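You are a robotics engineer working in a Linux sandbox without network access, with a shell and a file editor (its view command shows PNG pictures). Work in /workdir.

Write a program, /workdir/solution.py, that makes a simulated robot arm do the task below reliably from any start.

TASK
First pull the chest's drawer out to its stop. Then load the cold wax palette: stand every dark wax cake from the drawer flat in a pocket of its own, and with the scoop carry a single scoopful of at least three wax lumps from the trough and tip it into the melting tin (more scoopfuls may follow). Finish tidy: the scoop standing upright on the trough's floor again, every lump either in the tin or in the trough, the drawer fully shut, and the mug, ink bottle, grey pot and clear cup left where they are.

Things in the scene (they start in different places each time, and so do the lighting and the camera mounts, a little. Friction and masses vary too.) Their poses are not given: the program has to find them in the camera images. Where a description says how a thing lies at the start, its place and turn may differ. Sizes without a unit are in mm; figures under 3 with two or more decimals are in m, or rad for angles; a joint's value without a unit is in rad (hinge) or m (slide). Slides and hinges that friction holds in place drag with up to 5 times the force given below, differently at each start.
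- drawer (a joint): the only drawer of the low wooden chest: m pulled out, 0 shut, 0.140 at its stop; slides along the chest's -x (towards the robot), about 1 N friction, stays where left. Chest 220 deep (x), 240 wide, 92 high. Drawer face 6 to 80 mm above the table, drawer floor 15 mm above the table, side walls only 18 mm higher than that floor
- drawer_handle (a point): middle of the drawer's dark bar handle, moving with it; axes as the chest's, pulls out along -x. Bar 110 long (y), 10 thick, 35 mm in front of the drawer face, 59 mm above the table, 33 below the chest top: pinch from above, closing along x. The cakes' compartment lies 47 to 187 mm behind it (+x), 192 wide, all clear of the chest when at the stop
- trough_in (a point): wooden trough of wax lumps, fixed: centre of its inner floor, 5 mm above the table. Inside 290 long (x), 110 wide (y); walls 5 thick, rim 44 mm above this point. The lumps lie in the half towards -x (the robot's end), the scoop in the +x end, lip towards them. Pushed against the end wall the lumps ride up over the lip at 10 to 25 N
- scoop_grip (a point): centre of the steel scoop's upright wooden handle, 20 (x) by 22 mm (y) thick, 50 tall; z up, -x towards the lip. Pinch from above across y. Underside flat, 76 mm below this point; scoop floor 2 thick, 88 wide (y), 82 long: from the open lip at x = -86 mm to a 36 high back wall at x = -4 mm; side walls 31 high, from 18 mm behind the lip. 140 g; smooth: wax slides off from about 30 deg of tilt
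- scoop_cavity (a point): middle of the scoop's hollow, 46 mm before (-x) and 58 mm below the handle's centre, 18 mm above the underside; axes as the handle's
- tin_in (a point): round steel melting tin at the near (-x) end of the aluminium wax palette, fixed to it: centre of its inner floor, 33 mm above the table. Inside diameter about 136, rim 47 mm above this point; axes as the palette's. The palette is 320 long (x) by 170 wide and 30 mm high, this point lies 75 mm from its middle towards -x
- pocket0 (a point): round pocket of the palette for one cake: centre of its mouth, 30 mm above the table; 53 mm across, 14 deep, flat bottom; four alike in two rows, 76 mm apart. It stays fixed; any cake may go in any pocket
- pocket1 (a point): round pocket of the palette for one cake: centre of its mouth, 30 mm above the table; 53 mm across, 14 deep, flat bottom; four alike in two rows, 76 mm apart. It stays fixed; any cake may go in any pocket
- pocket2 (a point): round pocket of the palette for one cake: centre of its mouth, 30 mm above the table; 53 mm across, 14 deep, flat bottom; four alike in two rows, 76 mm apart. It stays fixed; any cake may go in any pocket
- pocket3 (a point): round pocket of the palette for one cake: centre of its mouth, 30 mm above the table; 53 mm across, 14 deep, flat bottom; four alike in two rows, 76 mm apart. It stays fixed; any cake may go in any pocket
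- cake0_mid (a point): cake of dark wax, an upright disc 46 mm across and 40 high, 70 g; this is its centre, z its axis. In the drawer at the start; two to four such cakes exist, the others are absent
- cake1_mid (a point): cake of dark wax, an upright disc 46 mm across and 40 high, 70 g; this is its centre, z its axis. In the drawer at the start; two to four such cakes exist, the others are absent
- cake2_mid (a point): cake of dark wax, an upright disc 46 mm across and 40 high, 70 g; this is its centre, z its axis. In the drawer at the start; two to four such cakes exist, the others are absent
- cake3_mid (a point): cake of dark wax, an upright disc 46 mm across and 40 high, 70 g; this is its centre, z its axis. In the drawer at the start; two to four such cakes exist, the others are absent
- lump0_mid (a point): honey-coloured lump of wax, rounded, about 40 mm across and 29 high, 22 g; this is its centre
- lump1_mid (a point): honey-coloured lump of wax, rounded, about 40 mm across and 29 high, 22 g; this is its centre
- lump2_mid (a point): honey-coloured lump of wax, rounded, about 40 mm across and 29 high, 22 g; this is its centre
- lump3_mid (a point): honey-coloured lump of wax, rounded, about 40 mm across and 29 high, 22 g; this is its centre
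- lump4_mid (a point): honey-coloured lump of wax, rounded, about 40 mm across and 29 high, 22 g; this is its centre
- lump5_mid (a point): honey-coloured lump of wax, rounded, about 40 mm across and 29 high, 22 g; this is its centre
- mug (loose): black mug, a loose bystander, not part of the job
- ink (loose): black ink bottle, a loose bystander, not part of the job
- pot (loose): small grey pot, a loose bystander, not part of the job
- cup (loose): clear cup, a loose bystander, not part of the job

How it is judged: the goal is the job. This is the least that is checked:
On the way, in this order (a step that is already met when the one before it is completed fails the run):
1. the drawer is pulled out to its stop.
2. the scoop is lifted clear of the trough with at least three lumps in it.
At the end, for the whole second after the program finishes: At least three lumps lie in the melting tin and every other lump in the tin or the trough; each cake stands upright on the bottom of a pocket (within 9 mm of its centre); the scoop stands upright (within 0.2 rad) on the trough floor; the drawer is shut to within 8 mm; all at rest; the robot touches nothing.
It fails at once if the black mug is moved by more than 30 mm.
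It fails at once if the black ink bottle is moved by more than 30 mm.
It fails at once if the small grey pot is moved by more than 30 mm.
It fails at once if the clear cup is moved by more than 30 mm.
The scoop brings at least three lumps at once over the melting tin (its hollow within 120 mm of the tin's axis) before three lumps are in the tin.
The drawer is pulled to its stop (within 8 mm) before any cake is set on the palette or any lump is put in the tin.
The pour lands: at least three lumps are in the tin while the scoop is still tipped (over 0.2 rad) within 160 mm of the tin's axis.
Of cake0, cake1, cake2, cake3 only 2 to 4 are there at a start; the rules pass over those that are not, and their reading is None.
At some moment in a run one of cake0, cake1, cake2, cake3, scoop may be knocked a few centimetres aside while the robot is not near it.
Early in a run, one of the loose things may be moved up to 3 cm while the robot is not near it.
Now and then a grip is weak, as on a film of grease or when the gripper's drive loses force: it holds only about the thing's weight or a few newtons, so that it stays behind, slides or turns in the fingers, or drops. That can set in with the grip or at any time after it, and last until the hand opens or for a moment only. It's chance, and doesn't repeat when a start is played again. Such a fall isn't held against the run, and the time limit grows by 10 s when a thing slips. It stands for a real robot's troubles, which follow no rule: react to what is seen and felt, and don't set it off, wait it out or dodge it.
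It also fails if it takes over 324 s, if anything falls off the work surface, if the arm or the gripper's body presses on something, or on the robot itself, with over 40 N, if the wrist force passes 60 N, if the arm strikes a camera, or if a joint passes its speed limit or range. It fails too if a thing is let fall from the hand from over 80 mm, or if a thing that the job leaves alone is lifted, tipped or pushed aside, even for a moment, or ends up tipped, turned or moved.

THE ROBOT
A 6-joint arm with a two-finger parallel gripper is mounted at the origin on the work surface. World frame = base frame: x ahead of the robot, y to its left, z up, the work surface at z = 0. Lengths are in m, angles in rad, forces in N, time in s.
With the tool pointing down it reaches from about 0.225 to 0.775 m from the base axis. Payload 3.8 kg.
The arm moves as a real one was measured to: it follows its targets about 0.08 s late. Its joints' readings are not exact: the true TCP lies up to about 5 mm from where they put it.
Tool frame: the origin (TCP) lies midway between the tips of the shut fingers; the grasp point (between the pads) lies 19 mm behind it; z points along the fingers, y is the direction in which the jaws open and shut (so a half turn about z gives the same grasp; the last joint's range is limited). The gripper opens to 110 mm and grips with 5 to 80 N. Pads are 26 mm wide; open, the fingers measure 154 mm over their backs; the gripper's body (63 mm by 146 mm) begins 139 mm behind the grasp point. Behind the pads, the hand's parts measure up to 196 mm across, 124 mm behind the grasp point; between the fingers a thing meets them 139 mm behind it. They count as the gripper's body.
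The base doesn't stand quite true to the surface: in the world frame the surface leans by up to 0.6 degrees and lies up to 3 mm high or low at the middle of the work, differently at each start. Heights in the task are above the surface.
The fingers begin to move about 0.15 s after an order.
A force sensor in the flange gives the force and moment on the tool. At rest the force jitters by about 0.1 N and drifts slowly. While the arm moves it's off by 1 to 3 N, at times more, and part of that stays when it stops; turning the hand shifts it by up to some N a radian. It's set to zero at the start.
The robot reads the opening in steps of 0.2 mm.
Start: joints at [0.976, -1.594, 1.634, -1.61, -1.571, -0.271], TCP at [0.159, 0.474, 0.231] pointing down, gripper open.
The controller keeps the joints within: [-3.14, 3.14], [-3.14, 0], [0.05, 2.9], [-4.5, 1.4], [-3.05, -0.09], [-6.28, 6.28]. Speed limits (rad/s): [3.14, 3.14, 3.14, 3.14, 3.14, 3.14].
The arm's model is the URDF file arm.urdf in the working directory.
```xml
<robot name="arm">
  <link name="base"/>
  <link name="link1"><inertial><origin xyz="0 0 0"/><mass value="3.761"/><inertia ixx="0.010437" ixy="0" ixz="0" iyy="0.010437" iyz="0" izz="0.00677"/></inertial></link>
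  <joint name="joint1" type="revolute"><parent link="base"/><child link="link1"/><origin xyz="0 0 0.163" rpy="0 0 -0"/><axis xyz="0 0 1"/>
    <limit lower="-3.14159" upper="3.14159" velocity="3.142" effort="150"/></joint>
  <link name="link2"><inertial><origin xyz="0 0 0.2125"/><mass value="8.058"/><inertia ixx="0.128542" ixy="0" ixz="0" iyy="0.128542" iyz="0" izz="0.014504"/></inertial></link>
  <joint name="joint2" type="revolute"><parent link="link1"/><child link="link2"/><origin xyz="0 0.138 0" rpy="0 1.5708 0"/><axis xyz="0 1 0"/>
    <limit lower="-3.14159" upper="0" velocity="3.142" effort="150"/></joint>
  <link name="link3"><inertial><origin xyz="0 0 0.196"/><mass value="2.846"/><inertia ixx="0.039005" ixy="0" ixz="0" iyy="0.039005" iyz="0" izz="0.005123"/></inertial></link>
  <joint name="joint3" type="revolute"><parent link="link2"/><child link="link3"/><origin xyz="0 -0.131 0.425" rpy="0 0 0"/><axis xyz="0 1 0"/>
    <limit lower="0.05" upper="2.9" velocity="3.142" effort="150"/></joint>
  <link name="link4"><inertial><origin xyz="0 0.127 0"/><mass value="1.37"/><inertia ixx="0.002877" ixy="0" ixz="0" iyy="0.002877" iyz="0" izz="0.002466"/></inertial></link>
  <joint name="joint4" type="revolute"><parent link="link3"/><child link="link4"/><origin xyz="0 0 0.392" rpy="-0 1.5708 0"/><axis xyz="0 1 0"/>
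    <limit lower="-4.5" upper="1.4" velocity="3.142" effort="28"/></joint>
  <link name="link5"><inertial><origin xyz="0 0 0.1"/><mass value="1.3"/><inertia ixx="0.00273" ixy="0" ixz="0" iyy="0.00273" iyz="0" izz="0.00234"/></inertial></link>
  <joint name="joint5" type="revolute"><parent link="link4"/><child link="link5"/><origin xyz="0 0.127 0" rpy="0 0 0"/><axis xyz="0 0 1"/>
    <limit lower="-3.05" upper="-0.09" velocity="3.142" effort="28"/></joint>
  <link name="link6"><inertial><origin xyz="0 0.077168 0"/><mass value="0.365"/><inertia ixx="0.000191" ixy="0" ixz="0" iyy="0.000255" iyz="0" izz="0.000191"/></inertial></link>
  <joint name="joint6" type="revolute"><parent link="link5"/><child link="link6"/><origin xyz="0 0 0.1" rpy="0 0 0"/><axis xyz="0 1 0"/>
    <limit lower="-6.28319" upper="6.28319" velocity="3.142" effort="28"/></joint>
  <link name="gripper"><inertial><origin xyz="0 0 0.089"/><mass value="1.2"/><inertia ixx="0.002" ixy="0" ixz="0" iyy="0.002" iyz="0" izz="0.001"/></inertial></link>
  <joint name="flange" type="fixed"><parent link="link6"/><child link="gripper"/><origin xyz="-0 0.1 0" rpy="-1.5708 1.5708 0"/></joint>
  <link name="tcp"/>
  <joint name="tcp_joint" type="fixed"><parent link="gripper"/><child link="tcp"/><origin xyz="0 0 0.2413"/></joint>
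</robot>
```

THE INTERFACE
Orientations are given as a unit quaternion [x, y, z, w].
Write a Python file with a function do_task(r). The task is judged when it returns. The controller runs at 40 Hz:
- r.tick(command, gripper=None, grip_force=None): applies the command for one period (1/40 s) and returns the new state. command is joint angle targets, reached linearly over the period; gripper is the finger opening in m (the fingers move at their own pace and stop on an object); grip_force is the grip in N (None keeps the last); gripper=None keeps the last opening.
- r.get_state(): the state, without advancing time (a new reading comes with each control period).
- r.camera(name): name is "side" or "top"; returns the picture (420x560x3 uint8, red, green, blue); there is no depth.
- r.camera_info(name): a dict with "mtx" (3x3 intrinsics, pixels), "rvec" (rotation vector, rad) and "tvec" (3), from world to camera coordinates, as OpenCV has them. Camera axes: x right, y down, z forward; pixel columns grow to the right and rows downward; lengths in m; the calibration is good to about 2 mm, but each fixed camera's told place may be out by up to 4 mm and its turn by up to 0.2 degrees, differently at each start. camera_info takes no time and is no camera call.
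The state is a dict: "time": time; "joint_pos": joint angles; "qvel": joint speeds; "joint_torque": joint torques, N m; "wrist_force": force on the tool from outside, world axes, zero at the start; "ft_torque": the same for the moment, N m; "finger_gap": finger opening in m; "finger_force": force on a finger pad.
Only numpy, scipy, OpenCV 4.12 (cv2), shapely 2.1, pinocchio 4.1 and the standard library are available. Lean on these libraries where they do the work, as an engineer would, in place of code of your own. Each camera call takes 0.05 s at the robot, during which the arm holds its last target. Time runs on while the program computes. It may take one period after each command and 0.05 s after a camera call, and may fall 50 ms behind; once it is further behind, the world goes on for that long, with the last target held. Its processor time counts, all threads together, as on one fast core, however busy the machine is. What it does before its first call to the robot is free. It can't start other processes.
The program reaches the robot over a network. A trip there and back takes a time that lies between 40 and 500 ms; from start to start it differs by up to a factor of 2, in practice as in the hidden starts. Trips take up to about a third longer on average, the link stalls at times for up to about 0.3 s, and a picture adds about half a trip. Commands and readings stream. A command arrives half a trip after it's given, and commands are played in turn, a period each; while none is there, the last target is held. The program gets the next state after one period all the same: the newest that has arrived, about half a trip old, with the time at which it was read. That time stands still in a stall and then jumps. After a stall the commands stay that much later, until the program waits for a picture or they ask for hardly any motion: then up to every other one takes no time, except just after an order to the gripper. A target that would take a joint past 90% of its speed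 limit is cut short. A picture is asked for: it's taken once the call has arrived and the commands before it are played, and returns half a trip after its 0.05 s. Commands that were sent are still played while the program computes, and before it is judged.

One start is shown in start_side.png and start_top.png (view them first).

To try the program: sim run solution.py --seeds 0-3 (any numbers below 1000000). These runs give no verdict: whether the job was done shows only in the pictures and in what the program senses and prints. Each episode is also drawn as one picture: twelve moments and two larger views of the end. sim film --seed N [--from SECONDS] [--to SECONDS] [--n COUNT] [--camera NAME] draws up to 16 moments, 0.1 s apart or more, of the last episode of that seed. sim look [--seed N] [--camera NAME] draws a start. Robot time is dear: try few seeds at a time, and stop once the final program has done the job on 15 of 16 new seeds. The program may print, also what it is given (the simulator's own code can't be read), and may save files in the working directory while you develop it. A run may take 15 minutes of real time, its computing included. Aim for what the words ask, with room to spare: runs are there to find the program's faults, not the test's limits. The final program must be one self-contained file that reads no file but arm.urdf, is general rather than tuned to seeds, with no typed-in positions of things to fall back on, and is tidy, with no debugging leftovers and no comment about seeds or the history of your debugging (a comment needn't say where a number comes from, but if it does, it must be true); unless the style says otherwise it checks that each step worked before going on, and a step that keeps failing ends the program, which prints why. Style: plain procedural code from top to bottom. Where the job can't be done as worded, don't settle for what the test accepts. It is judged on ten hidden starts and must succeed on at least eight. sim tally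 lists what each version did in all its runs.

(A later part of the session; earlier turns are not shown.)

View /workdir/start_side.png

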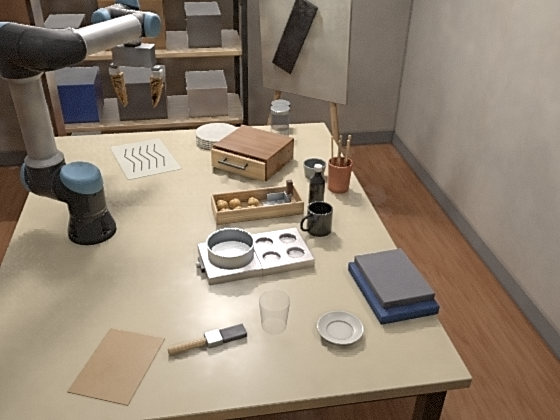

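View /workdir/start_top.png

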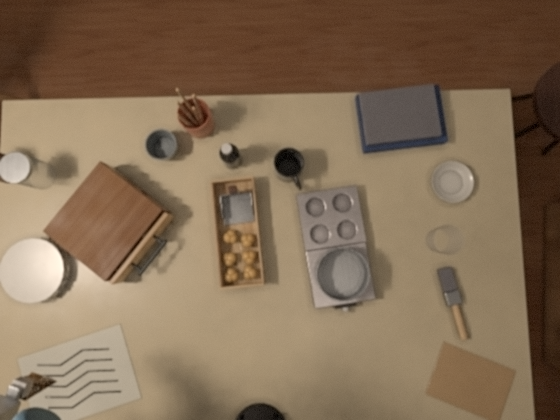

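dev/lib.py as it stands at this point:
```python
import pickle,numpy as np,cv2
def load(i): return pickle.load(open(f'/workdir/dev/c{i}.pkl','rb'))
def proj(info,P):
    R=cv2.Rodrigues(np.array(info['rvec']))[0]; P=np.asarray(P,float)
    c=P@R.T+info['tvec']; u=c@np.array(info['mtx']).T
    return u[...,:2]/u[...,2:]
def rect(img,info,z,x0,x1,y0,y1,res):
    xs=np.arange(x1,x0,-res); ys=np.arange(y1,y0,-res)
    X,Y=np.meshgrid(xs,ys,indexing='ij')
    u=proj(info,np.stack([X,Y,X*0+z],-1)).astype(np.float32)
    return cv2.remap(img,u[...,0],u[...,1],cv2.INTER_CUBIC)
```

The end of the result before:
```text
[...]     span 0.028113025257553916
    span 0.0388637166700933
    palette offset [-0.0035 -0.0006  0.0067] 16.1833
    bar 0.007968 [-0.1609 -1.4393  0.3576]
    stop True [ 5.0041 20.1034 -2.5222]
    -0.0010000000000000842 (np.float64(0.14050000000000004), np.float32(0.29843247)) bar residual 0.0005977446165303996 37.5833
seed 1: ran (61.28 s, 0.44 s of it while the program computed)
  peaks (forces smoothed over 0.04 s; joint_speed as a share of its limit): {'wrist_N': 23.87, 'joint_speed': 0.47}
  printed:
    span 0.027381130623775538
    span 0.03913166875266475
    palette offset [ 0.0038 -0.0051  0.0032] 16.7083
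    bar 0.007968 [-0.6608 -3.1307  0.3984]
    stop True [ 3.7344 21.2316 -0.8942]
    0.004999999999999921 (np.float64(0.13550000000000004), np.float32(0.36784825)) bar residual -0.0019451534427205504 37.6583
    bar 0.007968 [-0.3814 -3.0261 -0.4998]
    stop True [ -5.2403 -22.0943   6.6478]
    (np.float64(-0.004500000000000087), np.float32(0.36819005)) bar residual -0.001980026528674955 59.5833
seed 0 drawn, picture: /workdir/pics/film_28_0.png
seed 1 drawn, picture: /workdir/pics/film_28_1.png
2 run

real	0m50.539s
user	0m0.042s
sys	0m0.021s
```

```bash
cd /workdir; cat >> dev/lib.py <<'E'
def L(s): return pickle.load(open(f'/workdir/dev/L{s}.pkl','rb'))
def trace(s,t0,t1,k=2):
    import runpy,os
    os.chdir('/workdir'); import pinocchio as pin
    M=pin.buildModelFromUrdf('arm.urdf'); D=M.createData(); F=M.getFrameId('tcp')
    def fk(q): pin.framesForwardKinematics(M,D,np.array(q)); return D.oMf[F].translation*1000
    np.set_printoptions(precision=1,suppress=True,linewidth=200)
    for q,st,n in [e for e in L(s)['log'] if t0<=e[1]['time']<=t1][::k]:
        print('%.2f'%st['time'],fk(q),fk(st['joint_pos']),st['wrist_force'],'%.1f %.1f'%(st['finger_gap']*1000,st['finger_force']),n)
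def phases(s):
    last=None
    for q,st,n in L(s)['log']:
        n=[x for x in n.split('<') if x not in('step_to','move','move_by','rest_force','<listcomp>')][:2]
        if n!=last: print('%.1f'%st['time'],'<'.join(n),end=' | '); last=n
    print()
E
python3 -c "
import sys;sys.path.insert(0,'dev')
from lib import *
phases(0); trace(0,22,36,6);trace(0,38,45,6)
o=[]
for s in (0,1):
  d=L(s); t=d['ims'][2][2]; sd=d['ims'][4][2]
  o.append(np.hstack([cv2.resize(t[120:340,40:300],None,fx=4,fy=4,interpolation=cv2.INTER_CUBIC),cv2.resize(sd[110:220,180:310],None,fx=8,fy=8,interpolation=cv2.INTER_CUBIC)]))
cv2.imwrite('dev/t.png',np.vstack(o)[...,::-1])
"
```

View /workdir/dev/t.png

```text
0.7 touch_top<do_task | 0.7 go_over<touch_top | 2.6 feel<touch_top | 3.7 touch_top<touch_pocket | 3.7 rise<go_over | 4.1 go_over<touch_top | 5.6 feel<touch_top | 7.6 touch_pocket<do_task | 7.9 feel<touch_pocket | 9.2 touch_pocket<do_task | 9.5 feel<touch_pocket | 11.3 touch_pocket<do_task | 11.7 feel<touch_pocket | 13.5 touch_pocket<do_task | 13.9 feel<touch_pocket | 16.0 touch_pocket<do_task | 16.2 shift_drawer<do_task | 16.2 rise<go_over | 16.8 go_over<shift_drawer | 17.9 feel<shift_drawer | 20.3 shift_drawer<do_task | 20.4 set_jaws<shift_drawer | 21.3 shift_drawer<do_task | 21.4 slide<shift_drawer | 26.1 shift_drawer<do_task | 35.0 set_jaws<shift_drawer | 35.6 shift_drawer<do_task | 36.1 rise<look | 36.5 look<do_task | 38.2 shift_drawer<do_task | 38.3 go_over<shift_drawer | 39.6 feel<shift_drawer | 40.7 shift_drawer<do_task | 41.0 set_jaws<shift_drawer | 42.2 rise<look | 42.6 look<do_task | 
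22.01 [540.9 180.6  57.6] [541.8 187.2  57.5] [ 6.7 -3.4 -2. ] 8.0 25.0 step_to<slide<shift_drawer<do_task
22.16 [540.  173.9  57.5] [540.9 180.5  57.5] [ 6.5 -3.8 -2.8] 8.0 25.0 step_to<slide<shift_drawer<do_task
22.31 [539.2 167.2  57.5] [540.  173.8  57.4] [ 7.  -3.6 -2.2] 8.0 25.0 step_to<slide<shift_drawer<do_task
22.46 [538.3 160.6  57.4] [539.1 167.1  57.4] [ 6.8 -3.4 -2.2] 8.0 25.0 step_to<slide<shift_drawer<do_task
22.61 [537.4 153.9  57.4] [538.2 160.5  57.3] [ 5.7 -4.1 -2.1] 8.0 25.0 step_to<slide<shift_drawer<do_task
22.76 [536.5 147.2  57.3] [537.3 153.8  57.3] [ 6.3 -3.6 -1.9] 8.0 25.0 step_to<slide<shift_drawer<do_task
22.91 [535.6 140.5  57.3] [536.4 147.1  57.2] [ 6.3 -3.5 -1.7] 8.0 25.0 step_to<slide<shift_drawer<do_task
23.06 [534.7 133.8  57.2] [535.5 140.4  57.2] [ 5.9 -4.7 -1.9] 8.0 25.0 step_to<slide<shift_drawer<do_task
23.21 [533.8 127.1  57.2] [534.6 133.7  57.1] [ 5.9 -3.1 -2.2] 8.0 25.0 step_to<slide<shift_drawer<do_task
23.36 [532.8 120.4  57.1] [533.6 127.   57.1] [ 6.6 -3.7 -2.5] 8.0 25.0 step_to<slide<shift_drawer<do_task
23.51 [531.9 113.7  57.1] [532.7 120.3  57. ] [ 6.3 -3.2 -2.3] 8.0 25.0 step_to<slide<shift_drawer<do_task
23.66 [531.1 107.   57. ] [531.8 113.7  57. ] [ 5.9 -4.4 -2.6] 8.0 25.0 step_to<slide<shift_drawer<do_task
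23.81 [530.1 100.4  57. ] [530.9 107.   56.9] [ 6.7 -3.6 -2.4] 8.0 25.0 step_to<slide<shift_drawer<do_task
23.96 [529.2  93.7  56.9] [530.  100.3  56.9] [ 6.9 -3.4 -2.8] 8.0 25.0 step_to<slide<shift_drawer<do_task
24.11 [528.3  87.   56.9] [529.1  93.6  56.8] [ 6.4 -3.4 -2. ] 8.0 25.0 step_to<slide<shift_drawer<do_task
24.26 [528.2  85.6  56.9] [528.2  87.1  56.7] [ 6.3 -5.5 -1.7] 8.0 25.0 step_to<slide<shift_drawer<do_task
24.41 [527.9  83.9  56.8] [528.   85.7  56.7] [ 5.7 -4.1 -1.1] 8.0 25.0 step_to<slide<shift_drawer<do_task
24.56 [527.7  82.3  56.8] [527.8  84.2  56.7] [ 5.2 -3.5 -0.8] 8.0 25.0 step_to<slide<shift_drawer<do_task
24.71 [527.5  80.7  56.8] [527.6  82.5  56.7] [ 4.8 -3.7 -0.9] 8.0 25.0 step_to<slide<shift_drawer<do_task
24.86 [527.2  79.   56.7] [527.4  80.9  56.7] [ 5.5 -3.6 -1. ] 8.0 25.0 step_to<slide<shift_drawer<do_task
25.01 [527.   77.4  56.7] [527.2  79.3  56.7] [ 5.3 -4.2 -0.9] 8.0 25.0 step_to<slide<shift_drawer<do_task
25.16 [526.8  75.8  56.7] [526.9  77.6  56.7] [ 5.7 -4.1 -0.9] 8.0 25.0 step_to<slide<shift_drawer<do_task
25.31 [526.6  74.1  56.7] [526.7  76.   56.6] [ 5.4 -3.8 -0.3] 8.0 25.0 step_to<slide<shift_drawer<do_task
25.46 [526.3  72.5  56.7] [526.5  74.4  56.6] [ 5.3 -3.7 -0.8] 8.0 25.0 step_to<slide<shift_drawer<do_task
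25.61 [526.1  70.9  56.6] [526.3  72.7  56.6] [ 5.8 -4.1 -0.3] 8.0 25.0 step_to<slide<shift_drawer<do_task
25.76 [525.9  69.2  56.6] [526.1  71.1  56.6] [ 5.6 -3.7  0.5] 8.0 25.0 step_to<slide<shift_drawer<do_task
25.91 [525.6  67.6  56.6] [525.9  69.6  56.6] [ 6.1 -0.6 -0.3] 8.1 25.0 step_to<slide<shift_drawer<do_task
26.06 [525.5  66.2  56.6] [525.8  69.2  56.6] [ 8.7  8.6 -0.9] 8.1 25.0 rest_force<shift_drawer<do_task<do_task
26.21 [525.5  66.2  56.6] [525.8  69.1  56.6] [10.4 14.  -2.1] 8.1 25.0 rest_force<shift_drawer<do_task<do_task
26.36 [525.5  66.2  56.6] [525.8  69.1  56.6] [10.4 13.9 -2.1] 8.1 25.0 rest_force<shift_drawer<do_task<do_task
26.51 [525.5  66.2  56.6] [525.8  69.1  56.6] [10.4 13.8 -2.1] 8.1 25.0 rest_force<shift_drawer<do_task<do_task
26.66 [525.5  66.2  56.6] [525.8  69.1  56.6] [10.4 14.  -1.9] 8.1 25.0 rest_force<shift_drawer<do_task<do_task
26.81 [525.5  66.2  56.6] [525.8  69.1  56.6] [10.4 13.7 -2.1] 8.1 25.0 rest_force<shift_drawer<do_task<do_task
26.92 [525.5  66.2  56.6] [525.8  69.1  56.6] [10.4 13.8 -2.2] 8.1 25.0 rest_force<shift_drawer<do_task<do_task
26.92 [525.5  66.2  56.6] [525.8  69.1  56.6] [10.4 13.8 -2.2] 8.1 25.0 rest_force<shift_drawer<do_task<do_task
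27.26 [525.5  66.2  56.6] [525.8  69.1  56.6] [10.4 14.  -2.3] 8.1 25.0 rest_force<shift_drawer<do_task<do_task
27.41 [525.5  66.2  56.6] [525.8  69.1  56.6] [10.3 13.7 -1.8] 8.1 25.0 rest_force<shift_drawer<do_task<do_task
27.56 [525.5  66.2  56.6] [525.8  69.1  56.6] [10.4 13.7 -2.2] 8.1 25.0 rest_force<shift_drawer<do_task<do_task
27.71 [525.5  66.2  56.6] [525.8  69.1  56.6] [10.2 14.  -1.9] 8.1 25.0 rest_force<shift_drawer<do_task<do_task
27.86 [525.5  66.2  56.6] [525.8  69.1  56.6] [10.4 13.8 -2.2] 8.1 25.0 rest_force<shift_drawer<do_task<do_task
28.01 [525.5  66.2  56.6] [525.8  69.1  56.6] [10.3 13.6 -2.1] 8.1 25.0 rest_force<shift_drawer<do_task<do_task
28.16 [525.5  66.2  56.6] [525.8  69.1  56.6] [10.4 14.  -2.1] 8.1 25.0 rest_force<shift_drawer<do_task<do_task
28.31 [525.5  66.2  56.6] [525.8  69.1  56.6] [10.4 13.8 -2.1] 8.1 25.0 rest_force<shift_drawer<do_task<do_task
28.46 [525.5  66.2  56.6] [525.8  69.1  56.6] [10.3 14.3 -2.2] 8.1 25.0 rest_force<shift_drawer<do_task<do_task
28.61 [525.5  66.2  56.6] [525.8  69.1  56.6] [10.3 14.  -2.2] 8.1 25.0 rest_force<shift_drawer<do_task<do_task
28.76 [525.5  66.2  56.6] [525.8  69.1  56.6] [10.4 14.1 -2. ] 8.1 25.0 rest_force<shift_drawer<do_task<do_task
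28.91 [525.5  66.2  56.6] [525.8  69.1  56.6] [10.4 14.1 -2.1] 8.1 25.0 rest_force<shift_drawer<do_task<do_task
29.06 [525.5  66.2  56.6] [525.8  69.1  56.6] [10.3 14.2 -2. ] 8.1 25.0 rest_force<shift_drawer<do_task<do_task
29.21 [525.5  66.2  56.6] [525.8  69.1  56.6] [10.5 14.1 -2.2] 8.1 25.0 rest_force<shift_drawer<do_task<do_task
29.36 [525.6  66.8  56.6] [525.7  69.1  56.6] [10.4 13.7 -2.1] 8.1 25.0 move<move_by<shift_drawer<do_task
29.51 [525.6  66.8  56.6] [525.8  69.3  56.6] [ 9.3 11.1 -1.8] 8.1 25.0 rest_force<shift_drawer<do_task<do_task
29.66 [525.6  66.8  56.6] [525.8  69.3  56.6] [ 9.5 10.9 -1.9] 8.1 25.0 rest_force<shift_drawer<do_task<do_task
29.81 [525.6  66.8  56.6] [525.8  69.3  56.6] [ 9.5 11.3 -1.6] 8.1 25.0 rest_force<shift_drawer<do_task<do_task
29.96 [525.6  66.8  56.6] [525.8  69.3  56.6] [ 9.6 11.1 -1.8] 8.1 25.0 rest_force<shift_drawer<do_task<do_task
30.11 [525.6  66.8  56.6] [525.8  69.3  56.6] [ 9.5 10.9 -1.9] 8.1 25.0 rest_force<shift_drawer<do_task<do_task
30.15 [525.6  66.8  56.6] [525.8  69.3  56.6] [ 9.4 10.9 -1.7] 8.1 25.0 rest_force<shift_drawer<do_task<do_task
30.41 [525.6  66.8  56.6] [525.8  69.3  56.6] [ 9.5 11.  -1.8] 8.1 25.0 rest_force<shift_drawer<do_task<do_task
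30.56 [525.6  66.8  56.6] [525.8  69.3  56.6] [ 9.2 11.  -1.7] 8.1 25.0 rest_force<shift_drawer<do_task<do_task
30.71 [525.6  66.8  56.6] [525.8  69.3  56.6] [ 9.5 11.1 -1.9] 8.1 25.0 rest_force<shift_drawer<do_task<do_task
30.86 [525.6  66.8  56.6] [525.8  69.3  56.6] [ 9.5 11.1 -1.7] 8.1 25.0 rest_force<shift_drawer<do_task<do_task
31.01 [525.6  67.3  56.6] [525.8  69.3  56.6] [ 9.6 11.1 -1.8] 8.1 25.0 move<move_by<shift_drawer<do_task
31.16 [525.6  67.4  56.6] [525.8  69.4  56.6] [ 8.8  8.1 -1.3] 8.1 25.0 rest_force<shift_drawer<do_task<do_task
31.31 [525.6  67.4  56.6] [525.8  69.4  56.6] [ 9.   7.8 -1.2] 8.1 25.0 rest_force<shift_drawer<do_task<do_task
31.46 [525.6  67.4  56.6] [525.8  69.4  56.6] [ 8.6  7.7 -1.3] 8.1 25.0 rest_force<shift_drawer<do_task<do_task
31.61 [525.6  67.4  56.6] [525.8  69.4  56.6] [ 8.9  8.  -1.2] 8.1 25.0 rest_force<shift_drawer<do_task<do_task
31.76 [525.6  67.4  56.6] [525.8  69.4  56.6] [ 8.5  7.8 -1.2] 8.1 25.0 rest_force<shift_drawer<do_task<do_task
31.91 [525.6  67.4  56.6] [525.8  69.4  56.6] [ 8.9  7.5 -1.4] 8.1 25.0 rest_force<shift_drawer<do_task<do_task
32.06 [525.6  67.4  56.6] [525.8  69.4  56.6] [ 8.6  7.8 -1.1] 8.1 25.0 rest_force<shift_drawer<do_task<do_task
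32.21 [525.6  67.4  56.6] [525.8  69.4  56.6] [ 8.8  7.7 -1.1] 8.1 25.0 rest_force<shift_drawer<do_task<do_task
32.36 [525.6  67.4  56.6] [525.8  69.4  56.6] [ 9.   7.7 -1.2] 8.1 25.0 rest_force<shift_drawer<do_task<do_task
32.51 [525.6  67.4  56.6] [525.8  69.4  56.6] [ 8.8  7.9 -1.2] 8.1 25.0 rest_force<shift_drawer<do_task<do_task
32.66 [525.6  67.6  56.6] [525.8  69.4  56.6] [ 8.9  7.8 -1.3] 8.1 25.0 move<move_by<shift_drawer<do_task
32.81 [525.7  68.   56.6] [525.8  69.5  56.6] [ 8.1  5.7 -1. ] 8.1 25.0 rest_force<shift_drawer<do_task<do_task
32.96 [525.7  68.   56.6] [525.8  69.5  56.6] [ 7.6  4.2 -1.1] 8.1 25.0 rest_force<shift_drawer<do_task<do_task
33.11 [525.7  68.   56.6] [525.8  69.5  56.6] [ 7.2  4.3 -0.5] 8.1 25.0 rest_force<shift_drawer<do_task<do_task
33.26 [525.7  68.   56.6] [525.8  69.5  56.6] [ 7.5  4.2 -0.7] 8.1 25.0 rest_force<shift_drawer<do_task<do_task
33.41 [525.7  68.   56.6] [525.8  69.5  56.6] [ 7.7  4.3 -0.8] 8.1 25.0 rest_force<shift_drawer<do_task<do_task
33.56 [525.7  68.   56.6] [525.8  69.5  56.6] [ 7.6  4.2 -0.6] 8.1 25.0 rest_force<shift_drawer<do_task<do_task
33.71 [525.7  68.   56.6] [525.8  69.5  56.6] [ 7.4  4.2 -0.5] 8.1 25.0 rest_force<shift_drawer<do_task<do_task
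33.86 [525.7  68.   56.6] [525.8  69.5  56.6] [ 7.3  4.2 -0.7] 8.1 25.0 rest_force<shift_drawer<do_task<do_task
34.01 [525.7  68.   56.6] [525.8  69.5  56.6] [ 7.6  4.1 -0.8] 8.1 25.0 rest_force<shift_drawer<do_task<do_task
34.16 [525.7  68.   56.6] [525.8  69.5  56.6] [ 7.4  4.2 -0.4] 8.1 25.0 rest_force<shift_drawer<do_task<do_task
34.31 [525.7  68.   56.6] [525.8  69.5  56.6] [ 7.3  4.4 -0.5] 8.1 25.0 rest_force<shift_drawer<do_task<do_task
34.46 [525.8  68.6  56.6] [525.8  69.5  56.6] [ 7.3  3.8 -0.5] 8.1 25.0 move<move_by<shift_drawer<do_task
34.61 [525.8  68.9  56.6] [525.8  69.6  56.6] [ 6.5  0.8 -0.1] 8.1 25.0 move<move_by<shift_drawer<do_task
34.76 [525.9  69.2  56.6] [525.8  69.8  56.6] [ 6.  -2.   0.3] 8.0 25.0 rest_force<shift_drawer<do_task<do_task
34.91 [526.   69.8  56.6] [525.9  69.8  56.6] [ 5.6 -3.1  0.6] 8.0 25.0 move<move_by<shift_drawer<do_task
35.06 [526.   69.8  56.6] [525.9  69.9  56.6] [ 4.8 -6.1  0.8] 8.0 25.0 set_jaws<shift_drawer<do_task<do_task
35.21 [526.   69.8  56.6] [525.9  69.9  56.6] [ 4.7 -5.8  0.6] 8.0 25.0 set_jaws<shift_drawer<do_task<do_task
35.36 [526.   69.8  56.6] [525.9  69.8  56.6] [ 5.4 -6.4  0.3] 14.4 0.1 set_jaws<shift_drawer<do_task<do_task
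35.51 [526.   69.8  56.6] [526.1  71.7  56.6] [ 9.6 12.2 -2. ] 22.4 8.4 set_jaws<shift_drawer<do_task<do_task
35.66 [526.   69.8  57.7] [526.3  73.   56.6] [11.1 17.3 -2.6] 25.6 10.8 move<move_by<shift_drawer<do_task
35.81 [526.   69.8  71.6] [526.   72.8  58.3] [ 9.  12.4 -3.6] 25.7 8.1 move<move_by<shift_drawer<do_task
35.96 [526.   69.8  85.5] [525.8  70.1  72.5] [ 5.5 -6.6  0.1] 25.9 0.0 move<move_by<shift_drawer<do_task
38.23 [270.   0. 200.] [270.   0. 200.] [ 5.8 -6.   0.1] 26.1 0.0 shift_drawer<do_task<do_task<main
38.38 [279.1   2.4 198.9] [270.1   0.1 200. ] [ 5.3 -6.4  0.3] 26.1 0.0 move<go_over<shift_drawer<do_task
38.53 [323.6  14.3 193.7] [281.8   2.9 198.9] [ 2.1 -6.5  0.9] 27.7 0.0 move<go_over<shift_drawer<do_task
38.68 [397.8  34.1 185. ] [328.3  15.  193.9] [ 4.3 -6.9  0. ] 28.1 0.0 move<go_over<shift_drawer<do_task
38.83 [471.9  54.  176.3] [402.3  34.9 185.3] [ 4.2 -5.2  0.8] 28.1 0.0 move<go_over<shift_drawer<do_task
38.98 [516.5  65.9 171.1] [474.6  54.5 176.2] [ 8.2 -4.1 -0.6] 28.1 0.0 move<go_over<shift_drawer<do_task
39.13 [525.5  68.3 170. ] [516.7  65.9 170.6] [ 7.5 -5.6 -1. ] 28.1 0.0 move<go_over<shift_drawer<do_task
39.28 [525.6  68.3 150.3] [525.5  68.3 169.4] [ 5.  -6.9  1. ] 28.1 0.0 move<go_over<shift_drawer<do_task
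39.43 [525.6  68.3  95.7] [526.6  68.2 146.9] [ 4.9 -6.7  4.1] 28.1 0.0 move<go_over<shift_drawer<do_task
39.58 [525.5  68.3  76. ] [525.4  68.3  94.1] [ 5.1 -6.8 -2.8] 28.1 0.0 move<go_over<shift_drawer<do_task
39.73 [525.5  68.3  76. ] [525.   68.3  75.7] [ 5.8 -6.7 -0.1] 28.1 0.0 rest_force<feel<shift_drawer<do_task
39.88 [525.5  68.3  76. ] [525.5  68.3  75.9] [ 5.5 -6.4  0.4] 28.1 0.0 rest_force<feel<shift_drawer<do_task
40.03 [525.5  68.3  74.9] [525.5  68.3  75.9] [ 5.6 -6.   0.2] 28.1 0.0 step_to<feel<shift_drawer<do_task
40.18 [525.5  68.3  73.2] [525.6  68.3  74.8] [ 5.8 -6.1  0.1] 28.1 0.0 step_to<feel<shift_drawer<do_task
40.33 [525.5  68.3  71.6] [525.6  68.3  73.1] [ 5.7 -6.2  0.3] 28.1 0.2 step_to<feel<shift_drawer<do_task
40.48 [525.5  68.3  69.9] [525.7  68.4  71.6] [ 5.5 -4.7  3.7] 28.1 1.5 step_to<feel<shift_drawer<do_task
40.63 [525.5  68.3  70.3] [525.9  68.7  70.2] [ 5.2 -2.1  7.7] 27.9 3.4 step_to<feel<shift_drawer<do_task
40.78 [525.5  68.3  71. ] [525.8  68.9  70.7] [ 6.3 -2.6  0.5] 27.9 1.7 rest_force<shift_drawer<do_task<do_task
40.93 [525.5  68.3  71. ] [525.7  68.7  71.1] [ 6.4 -2.7  0.3] 27.9 1.5 rest_force<shift_drawer<do_task<do_task
41.08 [525.5  68.3  71. ] [525.7  68.7  71.1] [ 6.4 -2.8  0.2] 27.9 1.5 set_jaws<shift_drawer<do_task<do_task
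41.23 [525.5  68.3  71. ] [525.7  68.6  71.1] [ 5.6 -5.7  0.4] 26.4 0.3 set_jaws<shift_drawer<do_task<do_task
41.38 [525.5  68.3  71. ] [525.5  68.3  71. ] [ 5.4 -6.1  0.1] 18.3 0.0 set_jaws<shift_drawer<do_task<do_task
41.53 [525.5  68.3  71. ] [525.5  68.3  71. ] [ 5.3 -6.1  0.2] 9.5 0.0 set_jaws<shift_drawer<do_task<do_task
41.68 [525.5  68.3  71. ] [525.5  68.3  71. ] [ 5.1 -5.7  0.3] 1.3 0.0 set_jaws<shift_drawer<do_task<do_task
41.83 [525.5  68.3  71. ] [525.5  68.3  71. ] [ 5.4 -5.9  0.3] 0.5 0.0 set_jaws<shift_drawer<do_task<do_task
41.98 [525.5  68.3  71. ] [525.5  68.3  71. ] [ 5.4 -5.9  0.1] 7.1 0.0 set_jaws<shift_drawer<do_task<do_task
42.13 [525.5  68.3  71. ] [525.6  68.4  71. ] [ 5.8 -4.1 -0.1] 26.9 0.9 set_jaws<shift_drawer<do_task<do_task
42.28 [525.6  68.3  89.3] [525.5  68.8  71.2] [ 6.4 -3.5 -1.2] 27.9 1.3 move<move_by<rise<look
42.43 [525.6  68.3 143.8] [524.8  68.4  92.4] [ 5.2 -7.1 -3.2] 28.1 0.0 move<move_by<rise<look
42.58 [525.5  68.3 169.9] [526.   68.3 145.8] [ 5.2 -7.   2.1] 28.1 0.0 move<move_by<rise<look
42.73 [520.   66.8 170.7] [526.2  68.2 170. ] [ 5.8 -6.3  1.1] 28.1 0.0 move<look<do_task<do_task
42.88 [482.   56.6 175.1] [517.9  66.2 170.8] [ 8.6 -5.1 -1. ] 28.1 0.0 move<look<do_task<do_task
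43.03 [411.1  37.7 183.5] [477.5  55.3 175.5] [ 8.4 -4.8  0.6] 28.1 0.0 move<look<do_task<do_task
43.18 [334.6  17.2 192.4] [406.   36.  184.4] [ 6.2 -4.5 -0.2] 28.1 0.0 move<look<do_task<do_task
43.33 [283.7   3.6 198.4] [331.2  15.9 193.4] [ 3.5 -6.4  1.3] 28.1 0.0 move<look<do_task<do_task
43.48 [270.1   0.  200. ] [283.2   3.3 198.9] [ 3.2 -5.6  0.3] 28.1 0.0 move<look<do_task<do_task
43.63 [270.   0. 200.] [270.4  -0.1 200.2] [ 5.1 -6.   0.1] 28.1 0.0 rest_force<look<do_task<do_task
```

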